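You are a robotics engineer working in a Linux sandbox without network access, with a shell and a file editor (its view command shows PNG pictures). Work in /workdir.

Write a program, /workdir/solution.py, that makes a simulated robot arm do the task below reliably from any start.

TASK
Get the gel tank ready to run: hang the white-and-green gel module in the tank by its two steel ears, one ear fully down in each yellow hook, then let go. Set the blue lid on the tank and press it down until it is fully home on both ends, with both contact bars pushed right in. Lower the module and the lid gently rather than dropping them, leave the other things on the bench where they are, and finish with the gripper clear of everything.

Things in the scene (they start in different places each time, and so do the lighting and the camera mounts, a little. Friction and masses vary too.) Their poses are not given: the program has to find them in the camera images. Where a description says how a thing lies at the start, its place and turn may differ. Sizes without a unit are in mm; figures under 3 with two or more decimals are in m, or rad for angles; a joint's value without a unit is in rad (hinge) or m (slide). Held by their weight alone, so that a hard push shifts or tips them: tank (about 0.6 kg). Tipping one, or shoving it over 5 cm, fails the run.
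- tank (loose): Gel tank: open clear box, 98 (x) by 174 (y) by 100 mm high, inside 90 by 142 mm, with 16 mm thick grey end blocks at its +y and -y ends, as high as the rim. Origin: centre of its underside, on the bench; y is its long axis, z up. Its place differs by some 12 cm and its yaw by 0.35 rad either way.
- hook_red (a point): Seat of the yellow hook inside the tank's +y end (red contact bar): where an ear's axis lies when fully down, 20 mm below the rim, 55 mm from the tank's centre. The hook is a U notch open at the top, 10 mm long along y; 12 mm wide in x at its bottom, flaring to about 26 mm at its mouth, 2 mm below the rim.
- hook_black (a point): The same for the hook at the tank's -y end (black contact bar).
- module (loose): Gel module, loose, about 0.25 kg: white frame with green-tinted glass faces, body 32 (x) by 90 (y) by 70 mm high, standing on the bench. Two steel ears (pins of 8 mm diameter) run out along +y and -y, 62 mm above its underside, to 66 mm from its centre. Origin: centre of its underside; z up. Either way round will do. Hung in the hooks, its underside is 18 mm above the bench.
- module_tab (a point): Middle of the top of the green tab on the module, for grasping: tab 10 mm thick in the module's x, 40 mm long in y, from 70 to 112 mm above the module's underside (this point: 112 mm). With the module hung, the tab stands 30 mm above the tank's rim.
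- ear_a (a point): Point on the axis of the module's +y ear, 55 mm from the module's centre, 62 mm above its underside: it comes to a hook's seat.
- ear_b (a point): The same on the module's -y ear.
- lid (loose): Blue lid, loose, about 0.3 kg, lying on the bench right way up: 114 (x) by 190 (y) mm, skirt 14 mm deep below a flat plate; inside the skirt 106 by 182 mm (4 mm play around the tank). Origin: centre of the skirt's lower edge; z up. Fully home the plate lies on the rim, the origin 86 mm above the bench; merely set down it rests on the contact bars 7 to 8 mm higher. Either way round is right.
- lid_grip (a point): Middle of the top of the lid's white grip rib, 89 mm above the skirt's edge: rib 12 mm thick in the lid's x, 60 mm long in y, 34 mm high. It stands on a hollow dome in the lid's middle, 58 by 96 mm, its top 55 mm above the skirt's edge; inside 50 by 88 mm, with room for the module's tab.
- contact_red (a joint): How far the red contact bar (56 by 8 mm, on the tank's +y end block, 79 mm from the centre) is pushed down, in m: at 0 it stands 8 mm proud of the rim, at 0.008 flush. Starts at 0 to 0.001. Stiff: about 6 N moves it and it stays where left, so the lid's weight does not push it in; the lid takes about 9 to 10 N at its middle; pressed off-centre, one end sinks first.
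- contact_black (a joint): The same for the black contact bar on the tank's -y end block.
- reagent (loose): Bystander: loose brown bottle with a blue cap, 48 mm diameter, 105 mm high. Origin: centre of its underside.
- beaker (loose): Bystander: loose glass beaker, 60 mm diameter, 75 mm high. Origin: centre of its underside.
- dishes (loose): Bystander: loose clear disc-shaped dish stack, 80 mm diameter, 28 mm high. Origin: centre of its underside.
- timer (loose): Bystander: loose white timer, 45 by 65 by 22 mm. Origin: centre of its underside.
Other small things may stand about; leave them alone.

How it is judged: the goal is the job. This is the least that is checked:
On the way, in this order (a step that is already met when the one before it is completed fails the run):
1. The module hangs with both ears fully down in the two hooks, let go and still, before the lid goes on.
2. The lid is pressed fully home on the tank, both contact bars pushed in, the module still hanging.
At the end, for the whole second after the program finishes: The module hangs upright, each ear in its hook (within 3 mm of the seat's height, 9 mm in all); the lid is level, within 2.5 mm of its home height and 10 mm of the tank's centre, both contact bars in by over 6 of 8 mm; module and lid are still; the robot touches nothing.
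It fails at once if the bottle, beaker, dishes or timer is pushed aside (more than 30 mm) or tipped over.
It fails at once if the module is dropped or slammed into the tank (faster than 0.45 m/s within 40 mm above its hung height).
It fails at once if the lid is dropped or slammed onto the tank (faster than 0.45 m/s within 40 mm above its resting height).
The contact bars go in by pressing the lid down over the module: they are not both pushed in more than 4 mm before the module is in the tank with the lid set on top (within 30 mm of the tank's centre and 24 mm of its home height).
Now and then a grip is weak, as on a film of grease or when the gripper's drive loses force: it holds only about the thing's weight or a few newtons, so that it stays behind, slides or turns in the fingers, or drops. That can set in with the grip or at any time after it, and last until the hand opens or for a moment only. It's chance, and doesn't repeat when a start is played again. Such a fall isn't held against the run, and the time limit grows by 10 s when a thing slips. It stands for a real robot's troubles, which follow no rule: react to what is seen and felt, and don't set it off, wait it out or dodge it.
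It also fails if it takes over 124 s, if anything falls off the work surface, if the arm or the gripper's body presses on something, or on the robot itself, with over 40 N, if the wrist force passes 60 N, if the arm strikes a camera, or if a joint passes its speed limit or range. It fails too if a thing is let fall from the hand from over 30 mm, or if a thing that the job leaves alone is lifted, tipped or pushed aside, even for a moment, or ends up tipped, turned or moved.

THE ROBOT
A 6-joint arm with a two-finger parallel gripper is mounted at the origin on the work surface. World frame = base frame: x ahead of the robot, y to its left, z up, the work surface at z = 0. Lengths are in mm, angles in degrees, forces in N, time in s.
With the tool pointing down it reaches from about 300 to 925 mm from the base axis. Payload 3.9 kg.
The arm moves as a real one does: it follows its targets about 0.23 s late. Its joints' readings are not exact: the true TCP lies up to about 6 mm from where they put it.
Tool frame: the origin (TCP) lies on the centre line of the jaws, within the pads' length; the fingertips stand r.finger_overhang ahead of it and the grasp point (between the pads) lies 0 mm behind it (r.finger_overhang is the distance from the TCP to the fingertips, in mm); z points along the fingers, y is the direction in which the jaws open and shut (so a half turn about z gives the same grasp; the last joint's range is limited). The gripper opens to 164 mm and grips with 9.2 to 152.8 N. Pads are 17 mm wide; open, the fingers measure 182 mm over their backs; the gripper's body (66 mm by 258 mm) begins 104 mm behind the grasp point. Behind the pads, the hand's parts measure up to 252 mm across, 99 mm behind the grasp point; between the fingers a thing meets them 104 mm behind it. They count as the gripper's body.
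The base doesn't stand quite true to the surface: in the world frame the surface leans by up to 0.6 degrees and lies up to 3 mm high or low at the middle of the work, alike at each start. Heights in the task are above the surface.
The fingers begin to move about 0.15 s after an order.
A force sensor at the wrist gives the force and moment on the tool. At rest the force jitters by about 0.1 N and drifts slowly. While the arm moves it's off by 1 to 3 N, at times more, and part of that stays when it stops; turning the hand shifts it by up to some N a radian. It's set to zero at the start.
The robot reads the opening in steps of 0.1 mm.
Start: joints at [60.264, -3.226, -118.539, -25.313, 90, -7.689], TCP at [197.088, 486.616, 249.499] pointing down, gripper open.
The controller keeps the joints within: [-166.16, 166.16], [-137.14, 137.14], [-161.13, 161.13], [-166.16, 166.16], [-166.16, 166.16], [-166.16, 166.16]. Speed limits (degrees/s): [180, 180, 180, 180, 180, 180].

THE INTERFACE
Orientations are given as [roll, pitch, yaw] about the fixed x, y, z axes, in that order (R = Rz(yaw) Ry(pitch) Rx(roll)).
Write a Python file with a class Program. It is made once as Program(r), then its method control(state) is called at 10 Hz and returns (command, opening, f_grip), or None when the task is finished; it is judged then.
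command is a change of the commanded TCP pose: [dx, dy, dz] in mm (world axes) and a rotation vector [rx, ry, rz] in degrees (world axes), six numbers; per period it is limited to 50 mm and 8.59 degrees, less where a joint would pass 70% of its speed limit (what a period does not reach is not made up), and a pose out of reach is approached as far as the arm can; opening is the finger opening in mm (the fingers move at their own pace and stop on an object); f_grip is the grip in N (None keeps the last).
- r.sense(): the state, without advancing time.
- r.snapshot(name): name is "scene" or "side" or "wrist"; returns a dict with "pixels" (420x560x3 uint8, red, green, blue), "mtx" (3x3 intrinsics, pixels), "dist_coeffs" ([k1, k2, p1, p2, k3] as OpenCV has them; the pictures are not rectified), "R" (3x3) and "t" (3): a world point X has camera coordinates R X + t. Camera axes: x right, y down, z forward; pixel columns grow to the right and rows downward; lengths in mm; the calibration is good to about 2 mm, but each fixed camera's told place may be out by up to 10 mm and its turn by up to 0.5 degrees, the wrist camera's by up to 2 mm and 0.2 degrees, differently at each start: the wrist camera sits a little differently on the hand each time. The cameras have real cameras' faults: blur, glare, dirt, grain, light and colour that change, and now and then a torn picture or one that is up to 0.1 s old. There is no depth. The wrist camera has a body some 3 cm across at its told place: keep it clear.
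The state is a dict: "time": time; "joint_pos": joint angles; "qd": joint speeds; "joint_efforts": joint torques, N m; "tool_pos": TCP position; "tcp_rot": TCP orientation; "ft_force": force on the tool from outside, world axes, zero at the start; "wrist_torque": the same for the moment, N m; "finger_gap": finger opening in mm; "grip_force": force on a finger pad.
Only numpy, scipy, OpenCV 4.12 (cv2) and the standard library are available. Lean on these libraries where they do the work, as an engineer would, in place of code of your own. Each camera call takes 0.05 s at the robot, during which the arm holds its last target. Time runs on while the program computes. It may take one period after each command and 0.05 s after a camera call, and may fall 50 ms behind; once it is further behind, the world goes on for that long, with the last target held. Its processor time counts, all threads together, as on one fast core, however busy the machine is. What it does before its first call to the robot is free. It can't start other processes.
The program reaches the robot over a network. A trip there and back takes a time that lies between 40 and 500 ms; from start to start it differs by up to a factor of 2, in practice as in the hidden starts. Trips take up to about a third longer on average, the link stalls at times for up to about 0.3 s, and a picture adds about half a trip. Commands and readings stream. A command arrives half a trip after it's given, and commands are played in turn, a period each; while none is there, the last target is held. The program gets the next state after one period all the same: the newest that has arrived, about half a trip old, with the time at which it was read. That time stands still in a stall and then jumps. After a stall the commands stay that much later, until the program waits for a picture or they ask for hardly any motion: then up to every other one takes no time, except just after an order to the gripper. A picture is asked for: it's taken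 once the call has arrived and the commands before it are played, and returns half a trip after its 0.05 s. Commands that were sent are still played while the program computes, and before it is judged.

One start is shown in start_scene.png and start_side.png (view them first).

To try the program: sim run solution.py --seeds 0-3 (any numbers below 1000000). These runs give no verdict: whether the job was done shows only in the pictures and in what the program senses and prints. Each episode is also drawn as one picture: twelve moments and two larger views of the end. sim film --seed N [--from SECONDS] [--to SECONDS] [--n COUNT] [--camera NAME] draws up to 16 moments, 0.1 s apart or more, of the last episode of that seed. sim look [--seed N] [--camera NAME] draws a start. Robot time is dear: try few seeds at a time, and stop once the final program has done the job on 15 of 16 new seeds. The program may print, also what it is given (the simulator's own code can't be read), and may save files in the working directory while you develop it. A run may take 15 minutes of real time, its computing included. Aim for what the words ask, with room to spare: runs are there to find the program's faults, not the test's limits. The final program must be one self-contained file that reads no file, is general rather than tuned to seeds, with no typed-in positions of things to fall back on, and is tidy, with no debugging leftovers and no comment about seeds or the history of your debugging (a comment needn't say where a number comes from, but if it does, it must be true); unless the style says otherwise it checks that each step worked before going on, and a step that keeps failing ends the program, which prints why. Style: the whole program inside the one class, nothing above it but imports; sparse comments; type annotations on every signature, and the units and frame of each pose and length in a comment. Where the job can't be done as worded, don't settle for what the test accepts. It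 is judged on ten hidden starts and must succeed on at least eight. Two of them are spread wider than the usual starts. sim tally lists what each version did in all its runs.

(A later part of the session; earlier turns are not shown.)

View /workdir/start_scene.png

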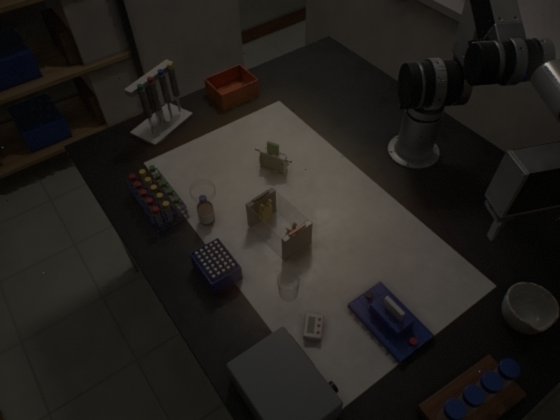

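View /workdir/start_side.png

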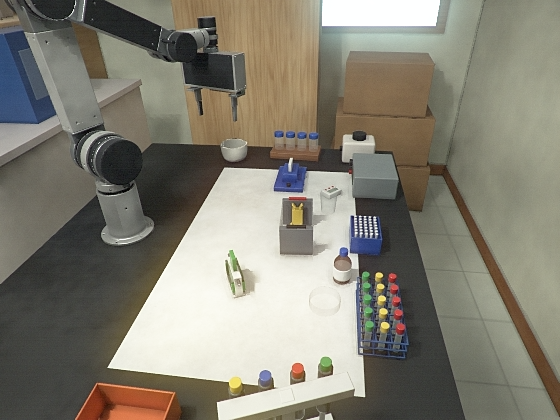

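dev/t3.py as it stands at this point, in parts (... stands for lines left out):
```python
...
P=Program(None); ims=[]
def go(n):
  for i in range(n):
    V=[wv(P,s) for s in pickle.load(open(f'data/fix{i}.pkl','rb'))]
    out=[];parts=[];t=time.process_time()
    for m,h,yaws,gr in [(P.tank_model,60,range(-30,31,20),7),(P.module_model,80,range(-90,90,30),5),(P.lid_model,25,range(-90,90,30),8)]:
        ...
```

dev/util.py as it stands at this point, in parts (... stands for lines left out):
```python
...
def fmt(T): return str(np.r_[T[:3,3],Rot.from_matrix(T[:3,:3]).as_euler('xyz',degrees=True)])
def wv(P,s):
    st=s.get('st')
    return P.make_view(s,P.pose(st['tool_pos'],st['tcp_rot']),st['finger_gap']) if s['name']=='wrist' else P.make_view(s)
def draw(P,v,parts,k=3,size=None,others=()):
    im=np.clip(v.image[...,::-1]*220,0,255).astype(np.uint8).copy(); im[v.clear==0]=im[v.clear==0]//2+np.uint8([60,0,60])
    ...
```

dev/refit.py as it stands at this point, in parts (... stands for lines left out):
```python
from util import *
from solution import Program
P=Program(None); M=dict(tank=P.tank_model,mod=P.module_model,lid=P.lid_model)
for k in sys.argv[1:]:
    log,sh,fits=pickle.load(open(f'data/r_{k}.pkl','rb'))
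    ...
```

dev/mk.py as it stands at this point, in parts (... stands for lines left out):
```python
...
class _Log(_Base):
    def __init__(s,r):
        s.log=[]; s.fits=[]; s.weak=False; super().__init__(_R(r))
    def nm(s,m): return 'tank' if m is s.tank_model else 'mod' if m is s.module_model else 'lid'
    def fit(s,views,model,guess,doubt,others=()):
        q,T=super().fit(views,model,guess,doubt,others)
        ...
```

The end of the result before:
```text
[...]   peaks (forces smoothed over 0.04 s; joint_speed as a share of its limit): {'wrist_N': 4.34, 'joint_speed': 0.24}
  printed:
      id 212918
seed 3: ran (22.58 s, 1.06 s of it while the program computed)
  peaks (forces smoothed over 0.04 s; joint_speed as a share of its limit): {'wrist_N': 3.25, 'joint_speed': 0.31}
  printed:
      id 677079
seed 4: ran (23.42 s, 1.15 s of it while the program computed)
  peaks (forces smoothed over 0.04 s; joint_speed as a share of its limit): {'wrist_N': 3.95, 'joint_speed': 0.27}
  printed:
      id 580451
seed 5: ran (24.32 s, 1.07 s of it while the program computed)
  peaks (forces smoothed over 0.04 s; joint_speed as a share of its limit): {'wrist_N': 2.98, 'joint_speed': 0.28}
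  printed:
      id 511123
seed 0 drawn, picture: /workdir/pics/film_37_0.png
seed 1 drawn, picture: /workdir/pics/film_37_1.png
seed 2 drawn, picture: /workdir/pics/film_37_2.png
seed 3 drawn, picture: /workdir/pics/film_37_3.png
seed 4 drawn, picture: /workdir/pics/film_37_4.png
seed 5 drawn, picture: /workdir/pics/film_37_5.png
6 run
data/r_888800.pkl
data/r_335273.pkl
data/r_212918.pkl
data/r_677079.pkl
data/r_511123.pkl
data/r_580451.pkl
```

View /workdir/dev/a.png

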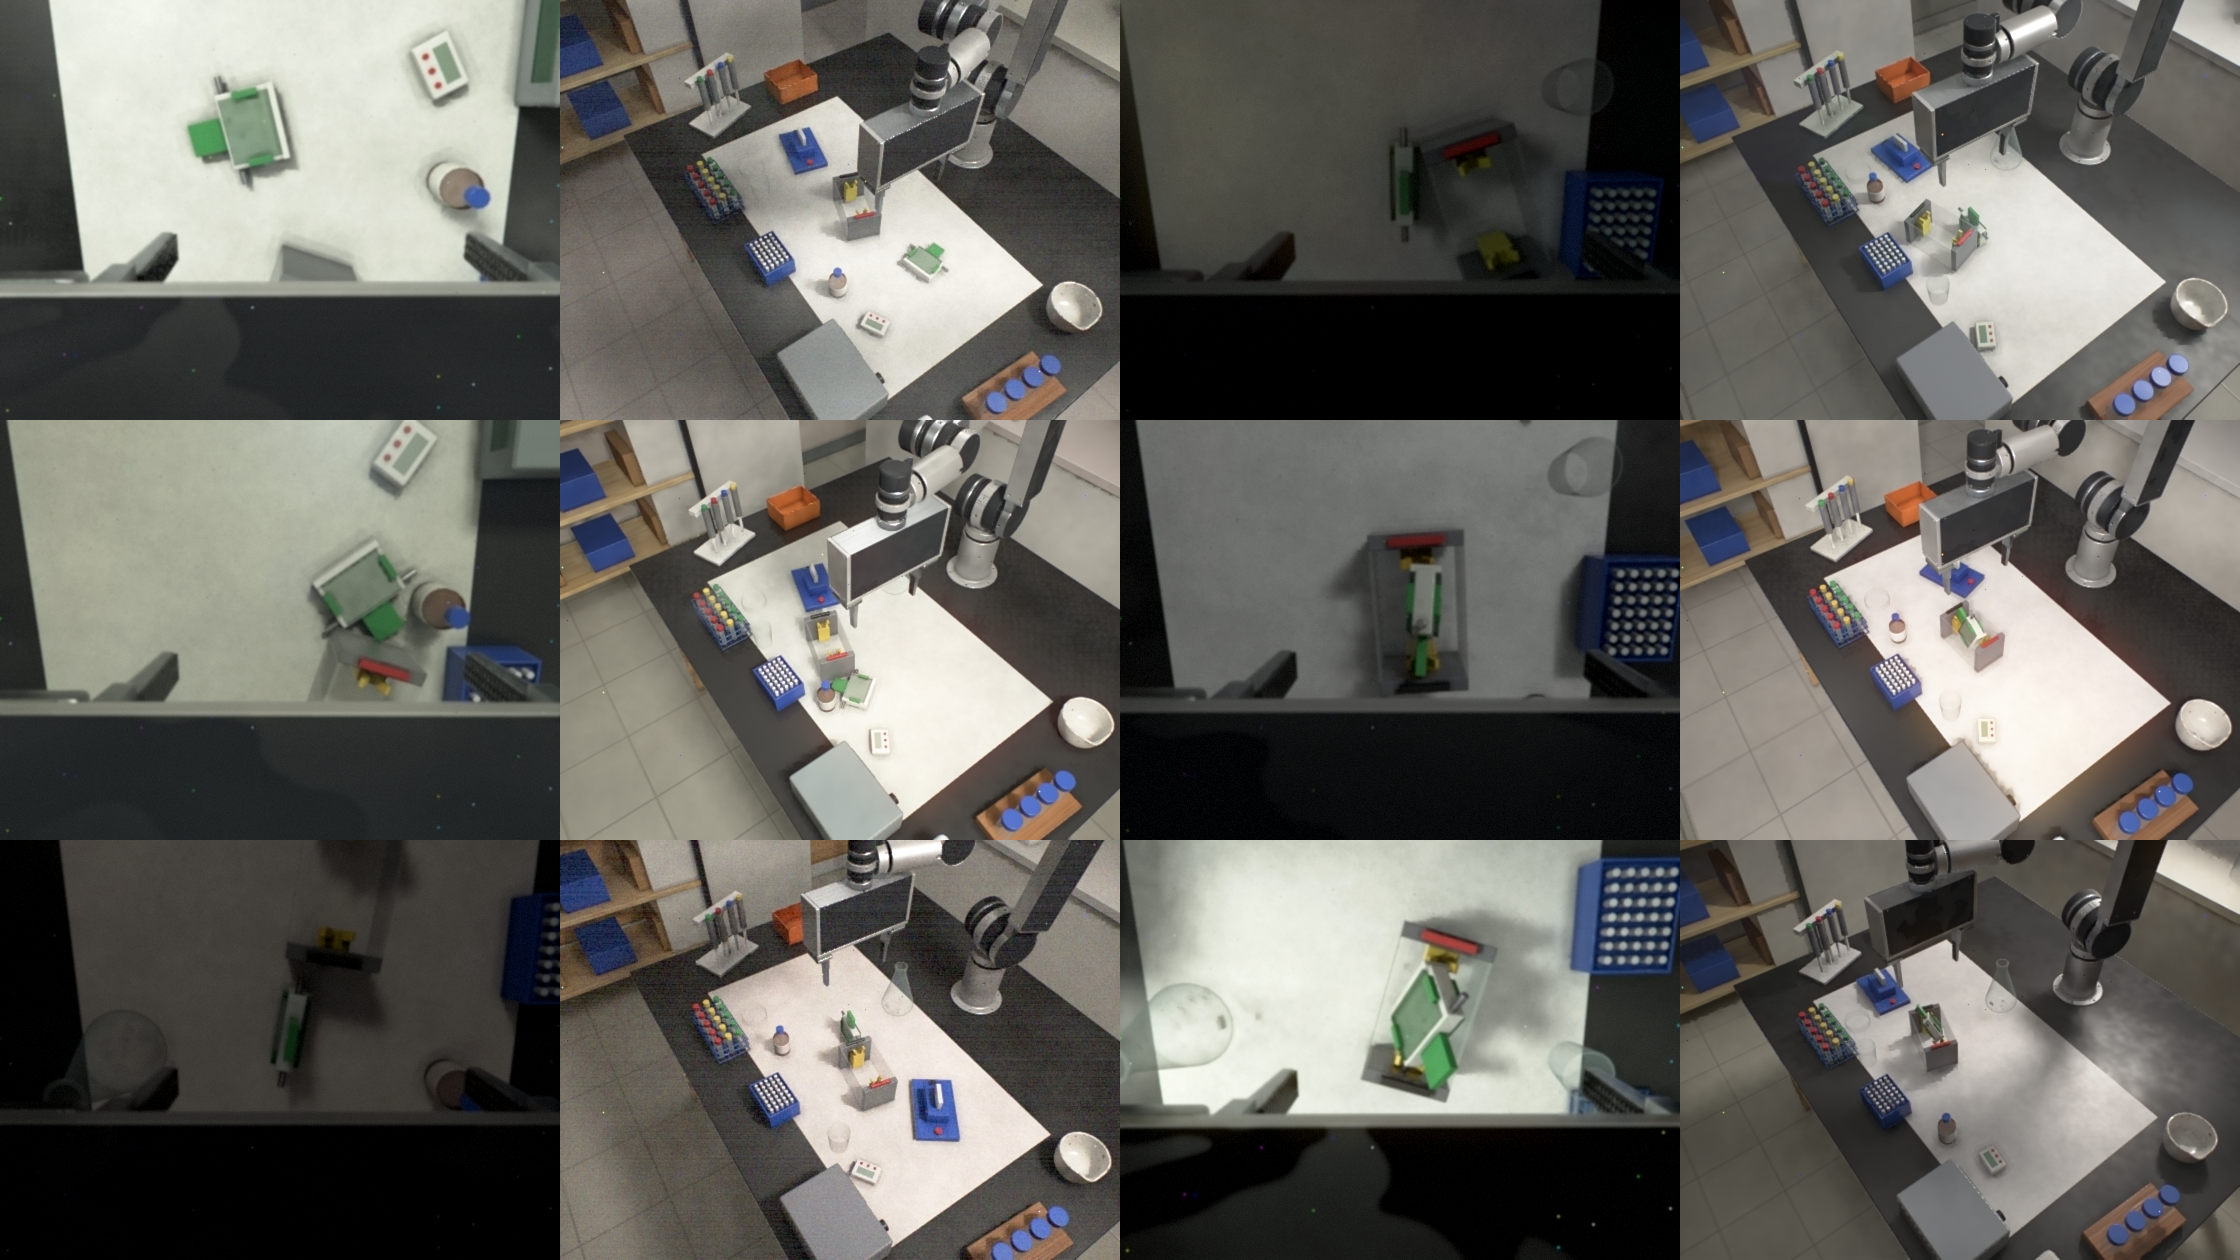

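```bash
cd /workdir; cat > solution.py <<'E'
from itertools import product
from operator import itemgetter
from typing import Any, Generator, NamedTuple, Optional, Sequence

import cv2
import numpy as np
from scipy.ndimage import gaussian_filter1d, map_coordinates
from scipy.spatial.transform import Rotation


class Program:
    """Hangs the gel module in the tank, then presses the lid home.

    Lengths are in mm, angles in degrees, forces in N. A pose is a 4x4 matrix, in mm, of a part, the
    tool or a camera in the world frame; a "hold" is the tool's pose in the held part's frame.
    The steps are generators that yield one command a period.
    """

    class Model(NamedTuple):
        low: np.ndarray  # opposite corners of the boxes it is made of, mm, part frame
        high: np.ndarray
        colour: np.ndarray  # RGB of each box, the mat being white
        corners: np.ndarray  # mm, part frame
        points: np.ndarray  # samples on the boxes' edges, mm, part frame
        along: np.ndarray  # direction of the edge at each sample, part frame
        key: np.ndarray  # RGB of its telltale colour

    class Part(NamedTuple):
        name: str
        model: "Program.Model"
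        grip: float  # TCP above the part's origin when held, mm, part frame
        handle: float  # thickness between the pads, mm
        carry: float  # height of its origin in transit, mm, tank frame
        stages: tuple  # heights at which the hold is checked and the felt descent starts, mm, tank frame
        seat: float  # height of its origin when home, mm, tank frame
        slack: float  # how far from there it may be seen or felt when home, mm
        push: float  # rise in force that shows it is home, N

    class View(NamedTuple):
        image: np.ndarray  # undistorted RGB, the mat being white
        mtx: np.ndarray  # intrinsics, pixels
        pose: np.ndarray  # camera, mm, world
        clear: np.ndarray  # 1 where the hand does not hide the scene

    class Setback(Exception):
        """A step went wrong and can be tried again."""

    class Failure(Exception):
        """The job cannot go on."""

    PERIOD = 0.1  # s
    TRAVEL = 225.0  # height of the TCP between places, mm, world
    WIDE = 110.0  # finger opening that leaves the wrist camera's view free, mm
    PLAY = 26.0  # finger opening beyond a handle's thickness, mm
    LIGHT = 12.0  # grip, N: a blocked part slides in the pads before the wrist is overloaded
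    FIRM = 60.0  # grip, N, against the leverage of a toppled module
    SURE = 0.5  # share of matched edges at which a fit needs no second picture
    LIKELY = 0.3  # share below which the part counts as not seen
    ATTEMPTS = 4

    def __init__(self, r: Any) -> None:
        self.r = r
        self.tank_model, module, lid = self.build_models()
        self.module = self.Part("module", module, 88, 10, 135, (50, 25), 18, 6, 4)
        self.lid = self.Part("lid", lid, 75, 12, 200, (140, 102), 86, 3.5, 21)
        self.state: dict = {}
        self.target = np.eye(4)  # commanded tool pose, mm, world
        self.tank = np.eye(4)  # mm, world
        self.opening = self.WIDE  # mm
        self.squeeze = self.LIGHT
        self.held: Optional[Program.Part] = None
        self.job = self.run()

    def control(self, state: dict) -> Optional[tuple]:
        self.state = state
        try:
            return next(self.job, None)
        except self.Failure as reason:
            self.say(f"giving up: {reason}")
            return None

    def say(self, text: str) -> None:
        print(f"{self.state['time']:.0f} s: {text}")

    # ------------------------------------------------------------------ the job

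    def run(self) -> Generator:
        tank, module, lid = self.survey()
        self.target = self.hand()
        self.tank = yield from self.inspect("tank", self.tank_model, tank)
        yield from self.install(self.module, module)
        yield from self.install(self.lid, lid)
        self.say("done: the module hangs in its hooks and the lid is home")

    def install(self, part: Part, guess: np.ndarray) -> Generator:
        """Takes a part from about the guessed pose to its seat, going after it if it is lost."""
        start = pose = yield from self.inspect(part.name, part.model, guess)
        for attempt in range(self.ATTEMPTS):
            try:
                if part is self.module and abs(pose[2, 0]) > 0.85:
                    pose = yield from self.stand_up(pose, start)
                yield from self.pick(part, self.grasp(pose, part.grip), part.handle)
                yield from self.place(part, attempt > 0)
                yield from self.let_go()
                if (yield from self.is_seated(part)):
                    return
                self.say(f"the {part.name} is not seated")
                place = self.tank[:3, 3]
            except self.Setback as reason:
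                self.say(str(reason))
                place = self.state["tool_pos"]
                yield from self.let_go()
            pose = yield from self.find(part, place)
            fell_in = np.linalg.norm(pose[:3, 3] - self.seat(part)[:3, 3]) < 20
            if part is self.module and fell_in and (yield from self.is_seated(part)):
                return
        raise self.Failure(f"the {part.name} is not seated after {self.ATTEMPTS} attempts")

    def pick(self, part: Part, tool: np.ndarray, width: float) -> Generator:
        """Grips a handle width mm thick at the tool pose and lifts the part."""
        above = tool @ self.pose((0, 0, -55))
        self.opening = width + self.PLAY
        if tool[2, 2] > -0.99:
            yield from self.travel(self.at_height(above, max(self.TRAVEL, above[2, 3])))
        yield from self.move(above)
        if not (yield from self.move(tool, 60, guard=8)):
            raise self.Setback(f"the fingers met something on the way to the {part.name}")
        yield from self.settle()
        yield from self.set_fingers(0)
        if abs(self.state["finger_gap"] - width) > 3:
            raise self.Setback(f"the fingers missed the {part.name}'s handle")
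        self.held = part
        level = tool[2, 2] < -0.99
        height = self.tank[2, 3] + part.carry + part.grip + (0 if level else 40)
        yield from self.move(self.at_height(tool, height), 160 if level else 80)

    def place(self, part: Part, disturbed: bool) -> Generator:
        """Brings the held part home, looking at the tank again if that may have been knocked."""
        hold = self.hold(part.grip)
        for _ in range(3):
            if disturbed:
                yield from self.recheck_tank(part, hold)
            yield from self.move(self.over_tank(part.carry) @ hold, 250)
            for height, speed in zip(part.stages, (60, 35)):
                yield from self.settle()
                hold = self.check_hold(part, hold)
                goal = self.over_tank(height) @ hold
                yield from self.move(self.at_height(goal, self.target[2, 3]))
                if not (yield from self.move(goal, speed, guard=7)):
                    break
            else:
                home = (self.seat(part) @ hold)[2, 3]  # TCP, mm, world
                if (yield from self.press(part.push, home - 35)) < home + part.slack:
                    return
            self.say(f"the {part.name} stopped short of its seat")
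            yield from self.move(self.at_height(self.target, (self.over_tank(part.carry) @ hold)[2, 3]), 100)
            disturbed = True
        raise self.Failure(f"the {part.name} does not go down to its seat")

    def stand_up(self, pose: np.ndarray, spot: np.ndarray) -> Generator:
        """Stands the toppled module on the spot it came from, by the edges of its tab."""
        self.say("standing the module up")
        # The hand is nearly upright at the pick and leans 70 degrees, away from the tank, at the end.
        up = np.sign(pose[2, 0])
        bearing = np.degrees(np.arctan2(spot[1, 3], spot[0, 3]))
        side = np.sign(spot[1, 3] - self.tank[1, 3])
        options = []
        for turn, lean in product((0, 180), (110, 125, 140)):
            hold = self.pose((2 * up, 0, 96), (0, 70 * up, 0)) @ self.pose(rpy=(180, 0, turn))
            upright = self.pose(spot[:3, 3], (0, 0, bearing + side * lean + 90 * (1 - up)))
            options.append((max(abs(self.wrist_angle(p @ hold)) for p in (pose, upright)), hold, upright))
        _, hold, upright = min(options, key=itemgetter(0))
        self.squeeze = self.FIRM
        yield from self.pick(self.module, pose @ hold, 40)
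        tool = upright @ hold
        yield from self.travel(self.at_height(tool, self.target[2, 3]))
        yield from self.move(self.shifted(tool, (0, 0, 10)), 100, guard=8)
        yield from self.press(self.module.push, tool[2, 3] - 15)
        yield from self.let_go()
        return (yield from self.inspect("module", self.module.model, upright))

    def let_go(self) -> Generator:
        self.held = None
        yield from self.set_fingers(self.opening or self.state["finger_gap"] + self.PLAY)
        yield from self.move(self.target @ self.pose((0, 0, -50)), 150)
        self.opening, self.squeeze = self.WIDE, self.LIGHT

    # ------------------------------------------------------------------ looking

    def survey(self) -> list[np.ndarray]:
        """Rough poses of tank, module and lid from the fixed cameras."""
        for _ in range(3):
            views = [self.snap("scene"), self.snap("side")]
            found = [self.search(views, self.tank_model, 60, 40, 7),
                     self.search(views, self.module.model, 80, 90, 5),
                     self.search(views, self.lid.model, 25, 90, 8)]
            if min(score for score, _ in found) > 0.35:
                break
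        for name, (score, _) in zip(("tank", "module", "lid"), found):
            if score < 0.2:
                raise self.Failure(f"the fixed cameras do not show the {name}")
        return [pose for _, pose in found]

    def inspect(self, name: str, model: Model, guess: np.ndarray) -> Generator:
        """The exact pose of a thing that stands on the bench, from the wrist camera."""
        seen = []
        for span in (15, 45, 90):
            yield from self.travel(self.viewpoint(guess, self.TRAVEL))
            view = self.snap("wrist")
            turned = [guess @ self.pose(rpy=(0, 0, a)) for a in np.arange(-span, span + 1, 7.5)]
            rough = self.match([view], model, turned, 20 + span, 2.5)[0][1]
            seen.append(self.fit([view], model, rough, (20, 20, 6, .4, .4, 20)))
            share, pose = max(seen, key=itemgetter(0))
            if share > self.SURE:
                break
            if share > self.LIKELY:
                guess = pose
        if share < self.LIKELY:
            raise self.Failure(f"the wrist camera does not show the {name}")
        return pose

    def check_hold(self, part: Part, hold: np.ndarray) -> np.ndarray:
        """The hold as the wrist camera shows it: the part may have slid or turned in the pads."""
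        others = [(self.tank_model, self.tank)]
        doubt = (2, 3, 3, 2, .3, .3)
        seen = []
        for _ in range(2):
            view = self.snap("wrist")
            expected = self.hand() @ np.linalg.inv(hold)
            seen.append(self.fit([view], part.model, expected, doubt, others))
            slipped = [self.hand() @ self.pose(rpy=(0, pitch, 0)) @ np.linalg.inv(self.hold(part.grip + slide))
                       for slide, pitch in product((0, 8, 16, 24), (-18, -9, 0, 9, 18))]
            for _, rough in self.match([view], part.model, slipped, 8, 2.5, others)[:2]:
                share, pose = self.fit([view], part.model, rough, (2, 5, 5, 5, .3, .3), others)
                seen.append((share - 0.08, pose))
            share, pose = max(seen, key=itemgetter(0))
            if share > self.SURE:
                break
        if share < self.LIKELY:
            return hold
        measured = np.linalg.inv(pose) @ self.hand()
        if np.linalg.norm(measured[:3, 3] - hold[:3, 3]) > 6:
            self.say(f"the {part.name} has shifted in the fingers")
        return measured

    def recheck_tank(self, part: Part, hold: np.ndarray) -> Generator:
        """Measures the tank again, looking past the held part."""
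        yield from self.travel(self.over_tank(part.carry) @ self.pose((140, -45, 0)) @ hold, 250)
        others = [(part.model, self.hand() @ np.linalg.inv(hold))]
        for _ in range(2):
            view = self.snap("wrist")
            if not self.update_tank(view, others):
                continue
            if part is self.module or self.shows_seated(view, self.module, 2):
                return
        raise self.Failure("the tank is not seen as it was left")

    def is_seated(self, part: Part) -> Generator:
        yield from self.travel(self.viewpoint(self.tank, self.TRAVEL + 20))
        for _ in range(2):
            view = self.snap("wrist")
            if part is self.module:
                self.update_tank(view, [(part.model, self.seat(part))])
            if self.shows_seated(view, part, 1):
                return True
        return False

    def update_tank(self, view: View, others: list) -> bool:
        turned = [self.tank @ self.pose(rpy=(0, 0, a)) for a in range(-12, 13, 4)]
        rough = self.match([view], self.tank_model, turned, 40, 2.5)[0][1]
        share, pose = self.fit([view], self.tank_model, rough, (10, 10, .3, .1, .1, 10), others)
        if share > self.LIKELY:
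            self.tank = pose
        return share > self.LIKELY

    def shows_seated(self, view: View, part: Part, leeway: float) -> bool:
        share, pose = self.fit([view], part.model, self.seat(part), (5, 5, 5, 3, 3, 3),
                               [(self.tank_model, self.tank)])
        error = np.linalg.inv(self.seat(part)) @ pose
        # Seen at the two ends, in mm, so that a tilt counts as well.
        ends = np.array([(0, 60, 40), (0, -60, 40)])
        miss = np.abs(self.apply(error, ends) - ends).max(axis=0)
        return share > self.LIKELY and bool((miss < leeway * np.array([7, 7, part.slack])).all())

    def find(self, part: Part, place: np.ndarray) -> Generator:
        """The pose of a part that was lost above the place (mm, world), however it has landed."""
        for height in (310, 390):
            views = []
            for side in (-55, 55):
                centre = self.pose((place[0], place[1], 0))
                yield from self.travel(self.grasp(centre, height) @ self.pose((-20, side, 0)))
                views.append(self.snap("wrist"))
            share, pose = self.search_fallen(views, part, place)
            if share > self.LIKELY:
                if pose[2, 2] < -0.3 or (part is self.lid and pose[2, 2] < 0.4):
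                    raise self.Failure(f"the {part.name} lies with its handle out of reach")
                return pose
        raise self.Failure(f"the {part.name} is nowhere to be seen")

    def snap(self, camera: str) -> View:
        shot = self.r.snapshot(camera)
        self.state = self.r.sense()
        return self.make_view(shot, self.hand() if camera == "wrist" else None, self.state["finger_gap"])

    # ------------------------------------------------------------------ moving

    def step(self, target: np.ndarray) -> Generator:
        turn = Rotation.from_matrix(target[:3, :3] @ self.target[:3, :3].T).as_rotvec(degrees=True)
        command = [*(target[:3, 3] - self.target[:3, 3]), *turn]
        self.target = target
        yield command, self.opening, self.squeeze
        if self.held and self.state["finger_gap"] < self.held.handle / 2:
            raise self.Setback(f"the {self.held.name} slipped out of the fingers")

    def move(self, goal: np.ndarray, speed: float = 350.0, guard: float = np.inf) -> Generator:
        """Moves in a line at up to speed mm/s; False if an upward push of guard N stopped it."""
        flip = self.pose(rpy=(180, 0, 0))
        start, end = (np.r_[p[:3, 3], Rotation.from_matrix((p @ flip)[:3, :3]).as_euler("xyz", degrees=True)]
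                      for p in (self.target, goal))
        # Turn whichever way round keeps the last joint within its range.
        turn = self.wrist_angle(self.target) - self.wrist_angle(goal)
        end[5] -= 360 * np.round((end[5] - start[5] - turn) / 360)
        change = end - start
        distance = np.linalg.norm(change[:3])
        turning = abs(change[5]) / 50 + np.linalg.norm(change[3:5]) / 30
        duration = max(1.5 * distance / speed, np.sqrt(distance / 130), turning, 2 * self.PERIOD)
        force = self.state["ft_force"][2]
        for u in np.linspace(0, 1, int(np.ceil(duration / self.PERIOD)) + 1)[1:]:
            point = start + change * u * u * (3 - 2 * u)
            yield from self.step(self.pose(point[:3], point[3:]) @ flip)
            if self.state["ft_force"][2] - force > guard:
                yield from self.step(self.shifted(self.target, self.state["tool_pos"] - self.target[:3, 3]))
                return False
        return True

    def settle(self) -> Generator:
        """Waits for the arm to rest on its target; False if it does not get there."""
        for count in range(22):
            yield from self.step(self.target)
            there = np.abs((self.hand() - self.target)[:3] * (100, 100, 100, 1)).max() < 1.5
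            if count >= 4 and there and np.abs(self.state["qd"]).max() < 0.5:
                return True
        return False

    def travel(self, goal: np.ndarray, speed: float = 350.0) -> Generator:
        """Rises clear of the bench, moves to the goal and comes to rest."""
        if self.target[2, 3] < self.TRAVEL - 15:
            yield from self.move(self.at_height(self.target, self.TRAVEL), speed)
        for _ in range(3):
            yield from self.move(goal, speed)
            if (yield from self.settle()):
                return
            self.target = self.hand()
        raise self.Failure("the arm does not reach its goal")

    def press(self, force: float, floor: float) -> Generator:
        """Feels down until the force has risen by force N, or to floor, then eases off.

        Returns the height at which the TCP stopped; that and floor are in mm, world.
        """
        yield from self.settle()
        zero = self.state["ft_force"][2]
        # The arm gives about 1 mm per 9 N, so bounding the target's lead (mm) bounds the force,
        # however late the readings come.
        lead = 2.3 + force / 14
        readings = []
        for _ in range(140):
            readings.append(self.state["ft_force"][2] - zero)
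            height = self.state["tool_pos"][2]
            if min(readings[-2:]) > force or height < floor:
                break
            drop = np.clip(self.target[2, 3] - height + lead, 0, 0.6)
            yield from self.step(self.shifted(self.target, (0, 0, -drop)))
        # A loaded hand would spring sideways as it opens.
        yield from self.move(self.at_height(self.target, height + 0.2))
        for _ in range(5):
            yield from self.step(self.target)
        return height

    def set_fingers(self, opening: float) -> Generator:
        """Orders an opening in mm and waits until the fingers are there or have closed on something."""
        self.opening = opening
        for _ in range(30):
            before = self.state
            yield from self.step(self.target)
            gap = self.state["finger_gap"]
            still = self.state["time"] > before["time"] and abs(gap - before["finger_gap"]) < 0.3
            if abs(gap - opening) < 2 or (gap > opening and still and self.state["grip_force"] > 0.3):
                break

    # ------------------------------------------------------------------ geometry

    @staticmethod
    def pose(xyz: Sequence[float] = (0, 0, 0), rpy: Sequence[float] = (0, 0, 0)) -> np.ndarray:
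        matrix = np.eye(4)
        matrix[:3, :3] = Rotation.from_euler("xyz", rpy, degrees=True).as_matrix()
        matrix[:3, 3] = xyz
        return matrix

    @staticmethod
    def apply(pose: np.ndarray, points: Any) -> np.ndarray:
        return np.asarray(points) @ pose[:3, :3].T + pose[:3, 3]

    @staticmethod
    def shifted(pose: np.ndarray, offset: Sequence[float]) -> np.ndarray:
        """The pose moved by an offset in mm along the world's axes."""
        moved = pose.copy()
        moved[:3, 3] += offset
        return moved

    def at_height(self, pose: np.ndarray, height: float) -> np.ndarray:
        """The pose raised or lowered to a height in mm, world."""
        return self.shifted(pose, (0, 0, height - pose[2, 3]))

    def hand(self) -> np.ndarray:
        return self.pose(self.state["tool_pos"], self.state["tcp_rot"])

    def over_tank(self, height: float) -> np.ndarray:
        """The pose height mm up the tank's z axis."""
        return self.tank @ self.pose((0, 0, height))

    def seat(self, part: Part) -> np.ndarray:
        return self.over_tank(part.seat)

    def hold(self, height: float) -> np.ndarray:
        """The hold with the TCP height mm up a part's z axis and the jaws across its x."""
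        return self.pose((0, 0, height), (180, 0, 90))

    def grasp(self, pose: np.ndarray, height: float) -> np.ndarray:
        """The tool's pose for that hold, whichever way round suits the last joint."""
        options = [pose @ self.hold(height) @ self.pose(rpy=(0, 0, turn)) for turn in (0, 180)]
        return options[int(np.argmin([abs(self.wrist_angle(tool) + 62) for tool in options]))]

    def viewpoint(self, pose: np.ndarray, height: float) -> np.ndarray:
        """The tool's pose, height mm above a thing, that has it in the middle of the wrist picture."""
        return self.grasp(pose, height) @ self.pose((-48, 0, 0))

    def wrist_angle(self, tool: np.ndarray) -> float:
        """About what the last joint reads with the tool at this pose."""
        x, y, _ = self.apply(tool, (0, 0, -300))  # the wrist, mm, world; 70 mm off the arm's plane
        base = np.arctan2(y, x) - np.arctan2(70, np.hypot(x, y))
        axis = np.cross(tool[:3, 2], (-np.sin(base), np.cos(base), 0))
        return float(np.degrees(np.arctan2(-axis @ tool[:3, 1], axis @ tool[:3, 0])))

    def build_models(self) -> tuple[Model, Model, Model]:
        """Tank, module and lid as boxes: x, y and z ranges (mm, part frame), RGB, has sharp edges."""
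        grey, yellow, red, black = (.42, .42, .44), (.68, .57, .16), (.8, .2, .2), (.17, .17, .17)
        green, glass, white = (.24, .52, .26), (.5, .63, .5), (.85, .85, .88)
        blue, steel = (.2, .29, .7), (.55, .55, .57)
        tank = []
        module = [((-16, 16), (-45, 45), (0, 10), white, False),
                  ((-10, 10), (-45, 45), (10, 70), white, True),
                  ((-5, 5), (-20, 20), (70, 112), green, True)]
        for s, bar in ((1, red), (-1, black)):
            tank += [((-49, 49), (71 * s, 87 * s), (5, 100), grey, True),
                     ((-28, 28), (75 * s, 83 * s), (100, 108), bar, True),
                     ((-15, 15), (50 * s, 71 * s), (20, 74), yellow, True),
                     ((7, 17), (50 * s, 60 * s), (74, 98), yellow, False),
                     ((-17, -7), (50 * s, 60 * s), (74, 98), yellow, False)]
            module += [((-4, 4), (45 * s, 66 * s), (60, 64), steel, True),
                       ((10 * s, 16.2 * s), (-38, 38), (10, 62), glass, True),
                       ((10 * s, 16.3 * s), (37, 44), (10, 51), green, True),
                       ((10 * s, 16.3 * s), (-44, -37), (10, 51), green, True)]
        lid = [((-57, 57), (-95, 95), (0, 18), blue, True),
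               ((-29, 29), (-48, 48), (18, 55), blue, True),
               ((-6, 6), (-30, 30), (55, 89), white, True)]
        return self.model(tank, yellow), self.model(module, green), self.model(lid, blue)

    def model(self, boxes: list, key: Sequence[float]) -> Model:
        spans = np.sort(np.array([box[:3] for box in boxes], float), axis=2)
        points, along = [], []
        for span, box in zip(spans, boxes):
            for axis in range(3 if box[4] else 0):
                count = max(2, int(np.ptp(span[axis]) / 2))
                ticks = list(span)
                ticks[axis] = np.linspace(*span[axis], count + 2)[1:-1]
                points += product(*ticks)
                along += [np.eye(3)[axis]] * (4 * count)
        corners = [corner for span in spans for corner in product(*span)]
        colours = [box[3] for box in boxes]
        return self.Model(spans[..., 0], spans[..., 1], *map(np.array, (colours, corners, points, along, key)))

    # ------------------------------------------------------------------ pictures

    def make_view(self, shot: dict, hand: Optional[np.ndarray], gap: float) -> View:
        """Prepares a picture; one from the wrist needs the tool's pose and the finger gap in mm."""
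        mtx = np.array(shot["mtx"], float)
        image = cv2.undistort(shot["pixels"], mtx, np.array(shot["dist_coeffs"], float))
        to_camera = np.eye(4)
        to_camera[:3, :3], to_camera[:3, 3] = shot["R"], shot["t"]
        view = self.View(image, mtx, np.linalg.inv(to_camera), np.ones(image.shape[:2], np.uint8))
        if hand is not None:
            # The fingers, their roots and the body's near edge, with a margin: mm, tool frame.
            for s, (wide, thick, end) in product((1, -1), ((10.5, 13, 13), (14, 24, -45))):
                box = product((-wide, wide), (s * (gap / 2 - 2), s * (gap / 2 + thick)), (-104, end))
                outline = self.project(view, self.apply(hand, list(box)))
                cv2.fillConvexPoly(view.clear, cv2.convexHull(outline.astype(np.int32)), 0)
            view.clear[int(self.project(view, self.apply(hand, (30, 0, -104)))[1]):] = 0
        sample = image[::4, ::4][view.clear[::4, ::4] > 0].astype(float)
        level = sample.sum(axis=1)
        mat = np.median(sample[level >= np.percentile(level, 85)], axis=0)
        return view._replace(image=(image / np.maximum(mat, 1)).astype(np.float32))

    @staticmethod
    def project(view: View, points: np.ndarray) -> np.ndarray:
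        """Pixels of points in mm, world."""
        seen = (points - view.pose[:3, 3]) @ view.pose[:3, :3] @ view.mtx.T
        return seen[..., :2] / np.maximum(seen[..., 2:], 1.0)

    @staticmethod
    def render(view: View, pixels: np.ndarray, things: Sequence) -> tuple[np.ndarray, np.ndarray]:
        """Colour and depth (mm, camera frame) that the (model, pose) things give at the pixels."""
        rays = np.c_[pixels, np.ones(len(pixels))] @ np.linalg.inv(view.mtx).T @ view.pose[:3, :3].T
        colour, depth = np.ones((len(rays), 3), np.float32), np.full(len(rays), np.inf)
        for model, pose in things:
            eye = (view.pose[:3, 3] - pose[:3, 3]) @ pose[:3, :3]
            slope = np.ascontiguousarray(1 / (rays @ pose[:3, :3] + 1e-9).T, np.float32)
            first = (model.low - eye).astype(np.float32)[..., None] * slope
            second = (model.high - eye).astype(np.float32)[..., None] * slope
            near, far = np.minimum(first, second), np.maximum(first, second)
            # A face seen at a grazing angle mirrors what lies beyond it, so it counts as a miss.
            enter = np.where(np.abs(slope) > 6, 0, near).max(axis=1)
            enter[(enter < near.max(axis=1)) | (enter > far.min(axis=1))] = np.inf
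            reach = enter.min(axis=0)
            nearer = reach < depth
            colour[nearer] = model.colour[enter[:, nearer].argmin(axis=0)]
            depth[nearer] = reach[nearer]
        return colour, depth

    @staticmethod
    def features(image: np.ndarray) -> np.ndarray:
        """Log colour with the brightness played down, so that shadows matter little."""
        return cv2.transform(np.log(image + np.float32(0.12)), np.eye(3) - 0.7 / 3)

    def spots(self, views: list, model: Model, height: float, count: int,
              near: Optional[np.ndarray] = None) -> list[np.ndarray]:
        """Places on the bench within reach (mm, world) that show the model's colour at that height."""
        grid = np.stack(np.meshgrid(np.arange(0, 880, 8.), np.arange(-640, 640, 8.), [height]), -1)[:, :, 0]
        hue = np.log(model.key) - np.log(model.key).mean()
        hue /= np.linalg.norm(hue)
        votes = np.ones(grid.shape[:2])
        for view in views:
            log = np.log(cv2.GaussianBlur(view.image, (0, 0), 1) + 0.15)
            chroma = log - log.mean(axis=2, keepdims=True)
            strength = chroma @ hue
            strength -= 1.5 * np.sqrt(np.maximum((chroma ** 2).sum(axis=2) - strength ** 2, 0))
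            seen = cv2.remap((np.clip(strength, 0, 0.3) * view.clear).astype(np.float32),
                             self.project(view, grid).astype(np.float32), None, cv2.INTER_LINEAR)
            votes *= cv2.GaussianBlur(seen, (0, 0), np.ptp(model.corners[:, :2]) / 40) + 0.005
        radius = np.hypot(grid[..., 0], grid[..., 1])
        votes[(radius < 280) | (radius > 880)] = 0
        if near is not None:
            votes[np.linalg.norm((grid - near)[..., :2], axis=-1) > 200] = 0
        found = []
        for _ in range(count):
            found.append(grid[np.unravel_index(votes.argmax(), votes.shape)] * (1, 1, 0))
            votes[np.abs(grid - found[-1])[..., :2].max(axis=-1) < 75] = 0
        return found

    def search(self, views: list, model: Model, height: float, span: int, grain: float) -> tuple[float, np.ndarray]:
        """Correlation and rough pose of an upright thing turned by up to span degrees.

        Its colour is sought at height mm above the bench, its shape at grain mm a pixel.
        """
        turns = np.arange(-span + 10, span, 20)
        found = [self.match(views, model, [self.pose(spot, (0, 0, a)) for a in turns], 70, grain)[0]
                 for spot in self.spots(views, model, height, 8)]
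        place = max(found, key=itemgetter(0))[1][:3, 3]
        turned = [self.pose(place, (0, 0, a)) for a in range(-span, span + 1, 8)]
        return self.match(views, model, turned, 28, 3.5)[0]

    def search_fallen(self, views: list, part: Part, place: np.ndarray) -> tuple[float, np.ndarray]:
        """Share of matched edges and pose of a part near the place (mm, world), lying any way."""
        model, others = part.model, [(self.tank_model, self.tank)]
        centre = self.pose((0, 0, 0.4 * model.corners[:, 2].max()))  # mm, part frame
        tilts = [(0, 0), (0, 30), (0, 60), (0, 90), (30, 0), (60, 0), (45, 35), (45, -35)]
        turns = [self.pose(rpy=(0, 0, yaw)) @ self.pose(rpy=(*tilt, 0)) @ np.linalg.inv(centre)
                 for tilt in tilts for yaw in range(0, 360 if any(tilt) else 180, 30)]
        found = []
        for spot in self.spots(views, model, 50, 2, place):
            guesses = [self.shifted(turn, spot + (0, 0, self.tank[2, 3] - self.apply(turn, model.corners)[:, 2].min()))
                       for turn in turns]
            if np.linalg.norm((spot - self.tank[:3, 3])[:2]) < 150:
                guesses += [self.shifted(guess, (0, 0, part.seat + 10)) for guess in guesses]
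            found += self.match(views, model, guesses, 60, 5)[:6]
        fits = []
        for _, pose in sorted(found, key=itemgetter(0), reverse=True)[:5]:
            for size in (14, 10, 6):
                nudges = size * np.vstack([np.zeros(4), np.eye(4), -np.eye(4)])
                guesses = [self.shifted(pose @ centre @ self.pose(rpy=n[:3]) @ np.linalg.inv(centre), (0, 0, n[3]))
                           for n in nudges]
                pose = self.match(views, model, guesses, 12, 3.5, others)[0][1]
            for _ in range(2):
                share, pose = self.fit(views, model, pose, (10,) * 6, others)
            fits.append((share + self.match(views, model, [pose], 3, 3.5, others)[0][0], share, pose))
        return max(fits, key=itemgetter(0))[1:]

    def match(self, views: list, model: Model, guesses: list, reach: float, grain: float,
              others: Sequence = ()) -> list[tuple[float, np.ndarray]]:
        """Slides each guessed pose up to reach mm over the bench; (correlation, pose), best first.

        The pictures are compared at about grain mm a pixel; others are (model, pose) in the way.
        """
        ticks = np.linspace(-reach, reach, 2 * int(reach / grain) + 3)
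        offsets = np.array(list(product(ticks, ticks, [0])))  # mm, world
        middle = model.corners.mean(axis=0)
        scores = np.zeros((len(guesses), len(offsets)))
        for view in views:
            distance = np.linalg.norm(view.pose[:3, 3] - self.apply(guesses[0], middle))
            scale = min(1.0, distance / view.mtx[0, 0] / grain)
            small = self.features(cv2.resize(view.image, None, fx=scale, fy=scale, interpolation=cv2.INTER_AREA))
            clear = cv2.resize(view.clear, small.shape[1::-1], interpolation=cv2.INTER_NEAREST)
            for score, guess in zip(scores, guesses):
                outline = self.project(view, self.apply(guess, model.corners)) * scale
                low = np.maximum(outline.min(axis=0).astype(int) - 2, 0)
                high = np.minimum(outline.max(axis=0).astype(int) + 4, small.shape[1::-1])
                if (high - low).min() < 6:
                    continue
                grid = np.stack(np.meshgrid(*map(np.arange, low, high)), axis=-1)
                pixels = (grid.reshape(-1, 2) + 0.5) / scale - 0.5
                colour, depth = self.render(view, pixels, [(model, guess)])
                mask = cv2.dilate(np.isfinite(depth).reshape(grid.shape[:2]).astype(np.uint8), np.ones((5, 5)))
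                mask = (mask & clear[low[1]:high[1], low[0]:high[0]]).astype(np.float32)
                if mask.sum() < 40:
                    continue
                if others:
                    colour = self.render(view, pixels, [(model, guess), *others])[0]
                template = self.features(cv2.GaussianBlur(colour.reshape(*mask.shape, 3), (3, 3), 0.7))
                centre = self.apply(guess, middle)
                shifts = (self.project(view, centre + offsets) - self.project(view, centre)) * scale
                pad = int(np.abs(shifts).max()) + 2
                window = small.take(np.arange(low[1] - pad, high[1] + pad), 0, mode="clip")
                window = window.take(np.arange(low[0] - pad, high[0] + pad), 1, mode="clip")
                response = cv2.matchTemplate(window, template, cv2.TM_CCOEFF_NORMED, mask=mask)
                response[~(np.abs(response) <= 1)] = 0
                if len(views) > 1:
                    # The cameras disagree a little.
                    response = cv2.dilate(response, np.ones((3, 3)))
                score += map_coordinates(response, (shifts[:, ::-1] + pad).T, order=1) / len(views)
        best = scores.argmax(axis=1)
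        return [(float(scores[i, best[i]]), self.shifted(guesses[i], offsets[best[i]]))
                for i in np.argsort(-scores.max(axis=1))]

    def edges(self, view: View, model: Model, pose: np.ndarray, reach: int, others: Sequence) -> tuple:
        """Seeks each visible edge sample within reach pixels along its normal.

        Returns the samples (mm, world), the normals, the offsets found (pixels) and their weights.
        """
        points = self.apply(pose, model.points)
        pixels = self.project(view, points)
        tangent = self.project(view, points + model.along @ pose[:3, :3].T) - pixels
        length = np.linalg.norm(tangent, axis=1)
        normal = tangent[:, ::-1] * (1, -1) / (length[:, None] + 1e-9)
        keep = length > 0.4 * length.max()
        for side in (-3, 3):
            keep &= map_coordinates(view.clear, (pixels + side * normal).T[::-1], order=0) > 0
        points, pixels, normal = points[keep], pixels[keep], normal[keep]
        colour, depth = self.render(view, np.vstack([pixels - normal, pixels, pixels + normal]),
                                    [(model, pose), *others])
        before, _, after = np.split(colour, 3)
        unhidden = np.split(depth, 3)[1] > (points - view.pose[:3, 3]) @ view.pose[:3, 2] - 1
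        keep = unhidden & (np.linalg.norm(after - before, axis=1) > 0.3)
        points, pixels, normal, step = points[keep], pixels[keep], normal[keep], (after - before)[keep]
        if not keep.any():
            return points, normal, np.zeros(0), np.zeros(0)
        # The more an edge shows in hue, the less its brightness counts: shadows have edges too.
        grey = step.mean(axis=1, keepdims=True)
        step -= grey * np.minimum(np.linalg.norm(step - grey, axis=1, keepdims=True) / 0.38, 0.95)
        ticks = np.arange(-reach - 2, reach + 2.1, 0.5)
        line = (pixels[:, None] + ticks[:, None] * normal[:, None]).astype(np.float32)
        profile = cv2.remap(view.image, line, None, cv2.INTER_LINEAR, borderMode=cv2.BORDER_REPLICATE)
        signal = np.einsum("nkc,nc->nk", profile, step / (step ** 2).sum(axis=1, keepdims=True))
        slope = gaussian_filter1d(signal, 1.6, axis=1, order=1) * 2
        peak = (slope * np.exp(-0.5 * (ticks / reach) ** 2))[:, 3:-3].argmax(axis=1) + 3
        rows = np.arange(len(peak))
        for _ in range(2):
            peak += np.argmax([slope[rows, peak + k] for k in (-1, 0, 1)], axis=0) - 1
        left, top, right = (slope[rows, peak + k] for k in (-1, 0, 1))
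        offset = ticks[peak] + 0.25 * np.clip((left - right) / (left - 2 * top + right - 1e-9), -1, 1)
        return points, normal, offset, np.clip(top / 0.12, 0, 1)

    def fit(self, views: list, model: Model, guess: np.ndarray, doubt: Sequence[float],
            others: Sequence = ()) -> tuple[float, np.ndarray]:
        """Fits a pose to the edges; returns the share of them that match, and the pose.

        doubt is the guess's uncertainty along (mm) and about (degrees) the part's own axes.
        """
        pose, share = guess, 0.0
        prior = np.diag(1 / np.square(doubt))
        total = np.zeros(6)
        for reach in (9, 7, 5, 3, 3, 2):
            found = []
            for view in views:
                points, normal, offset, weight = self.edges(view, model, pose, reach, others)
                axes = pose[:3, :3].T[:, None]
                moves = [*axes, *np.radians(np.cross(axes, points - pose[:3, 3]))]
                base = self.project(view, points)
                slopes = [((self.project(view, points + move) - base) * normal).sum(axis=1) for move in moves]
                found.append((np.stack(slopes, axis=1), offset, weight))
            jacobian, offset, weight = map(np.concatenate, zip(*found))
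            if len(offset) < 20:
                return 0.0, guess
            change = np.zeros(6)
            for _ in range(5):
                trust = 0.3 * weight / (1 + ((offset - jacobian @ change) / (0.3 * reach)) ** 2)
                change = np.linalg.solve(jacobian.T * trust @ jacobian + prior,
                                         jacobian.T @ (trust * offset) - prior @ total)
            total += change
            pose = pose @ self.pose(change[:3], change[3:])
            share = float(np.mean((np.abs(offset - jacobian @ change) < 1) & (weight > 0.35)))
        return share, pose
E
sed -i "s/else P.make_view(s)/else P.make_view(s,None,0)/" dev/util.py
sed -i "s/P.module_model/P.module.model/g; s/P.lid_model/P.lid.model/g" dev/show.py dev/refit.py
sed -i "s/s.module_model/s.module.model/; s/s.SQUEEZE/s.squeeze/" dev/mk.py
cat > dev/t6.py <<'E'
from util import *
from solution import Program
import glob
P=Program(None); ims=[]
for f in sorted(glob.glob('data/drop_*.pkl')):
    log,sh,fits=pickle.load(open(f,'rb')); P.tank=fits[0][-1]
    v=wv(P,sh[-3]); t=time.process_time()
    q,T=P.search_fallen([v],P.module,np.array(sh[-3]['st']['tool_pos']))
    print(f,round(q,2),fmt(T),time.process_time()-t)
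    ims.append(draw(P,v,[(P.module.model,T)],4,600,[(P.tank_model,P.tank)]))
mont(ims,3,'dev/a.png')
for i in range(24):
    V=[wv(P,s) for s in pickle.load(open(f'data/fix{i}.pkl','rb'))]; t=time.process_time()
    F=[P.search(V, P.tank_model, 60, 40, 7),P.search(V, P.module.model, 80, 90, 5),P.search(V, P.lid.model, 25, 90, 8)]
    print(i,[f'{q:.2f} {T[0,3]:.0f} {T[1,3]:.0f} {np.degrees(np.arctan2(T[1,0],T[0,0])):.0f}' for q,T in F],round(time.process_time()-t,1))
E
python3 dev/t6.py
```

View /workdir/dev/a.png

```text
data/drop_212918.pkl 0.5 [588.44 201.88  41.27  77.99  75.94  24.9 ] 3.9073210219999996
data/drop_335273.pkl 0.79 [529.45  78.51   7.01  -0.09   0.41   0.62] 3.5576948820000007
data/drop_511123.pkl 0.4 [ 474.37 -142.86    2.16  -45.97   13.94    8.71] 3.137589383
data/drop_580451.pkl 0.46 [546.55 -46.69  66.67  46.93  26.59  -6.63] 3.6359959910000015
data/drop_677079.pkl 0.33 [531.36 -28.81  37.9   33.84  21.46  -4.07] 3.494477345
data/drop_888800.pkl 0.48 [ 472.02  278.01   42.38 -100.8    79.25   91.49] 2.3268092530000004
0 ['0.79 477 18 -16', '0.53 483 291 14', '0.70 461 -316 -10'] 3.3
1 ['0.80 627 47 16', '0.66 472 183 -10', '0.83 536 -312 6'] 3.3
2 ['0.80 606 24 -16', '0.56 469 416 -26', '0.83 487 -239 -18'] 3.4
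3 ['0.80 530 22 0', '0.55 558 221 -18', '0.83 405 -251 22'] 3.6
4 ['0.79 543 -82 -16', '0.62 501 246 -18', '0.67 542 -399 -2'] 4.4
5 ['0.81 525 88 -8', '0.67 405 -253 -26', '0.68 411 267 -34'] 4.0
6 ['0.79 485 59 -8', '0.60 616 -208 -18', '0.55 379 340 38'] 3.6
7 ['0.81 541 113 -8', '0.73 411 255 30', '0.76 496 -384 -10'] 3.6
8 ['0.76 629 75 8', '0.57 570 -240 -10', '0.82 334 272 -10'] 3.5
9 ['0.78 640 -109 8', '0.67 427 -312 22', '0.69 471 267 -42'] 3.5
10 ['0.79 569 11 -16', '0.54 501 425 30', '0.67 433 -402 -18'] 3.5
11 ['0.81 613 -10 -16', '0.61 421 -191 -2', '0.76 480 200 -18'] 3.4
12 ['0.76 464 -50 -8', '0.51 427 349 -18', '0.85 547 -269 14'] 3.5
13 ['0.83 482 46 -8', '0.60 413 448 -10', '0.80 400 -232 22'] 3.6
14 ['0.75 610 -59 16', '0.56 563 -248 6', '0.78 512 360 -2'] 3.4
15 ['0.79 517 -90 -16', '0.73 440 -328 -18', '0.82 557 240 6'] 3.7
16 ['0.61 575 40 -8', '0.47 514 445 30', '0.58 456 -415 6'] 3.4
17 ['0.75 589 -111 0', '0.53 467 -326 14', '0.76 379 237 -2'] 3.4
18 ['0.82 489 -13 -16', '0.64 448 -240 -10', '0.78 517 352 6'] 3.5
19 ['0.83 530 -82 -16', '0.65 531 -312 -10', '0.80 523 334 -2'] 3.4
20 ['0.73 498 21 0', '0.59 518 -396 30', '0.69 422 376 -18'] 3.7
21 ['0.77 584 -23 -16', '0.69 517 -346 -42', '0.67 444 420 30'] 3.8
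22 ['0.81 565 43 8', '0.57 493 -389 30', '0.82 432 320 -34'] 3.9
23 ['0.80 455 125 -16', '0.57 544 299 -10', '0.83 558 -238 14'] 3.9
```

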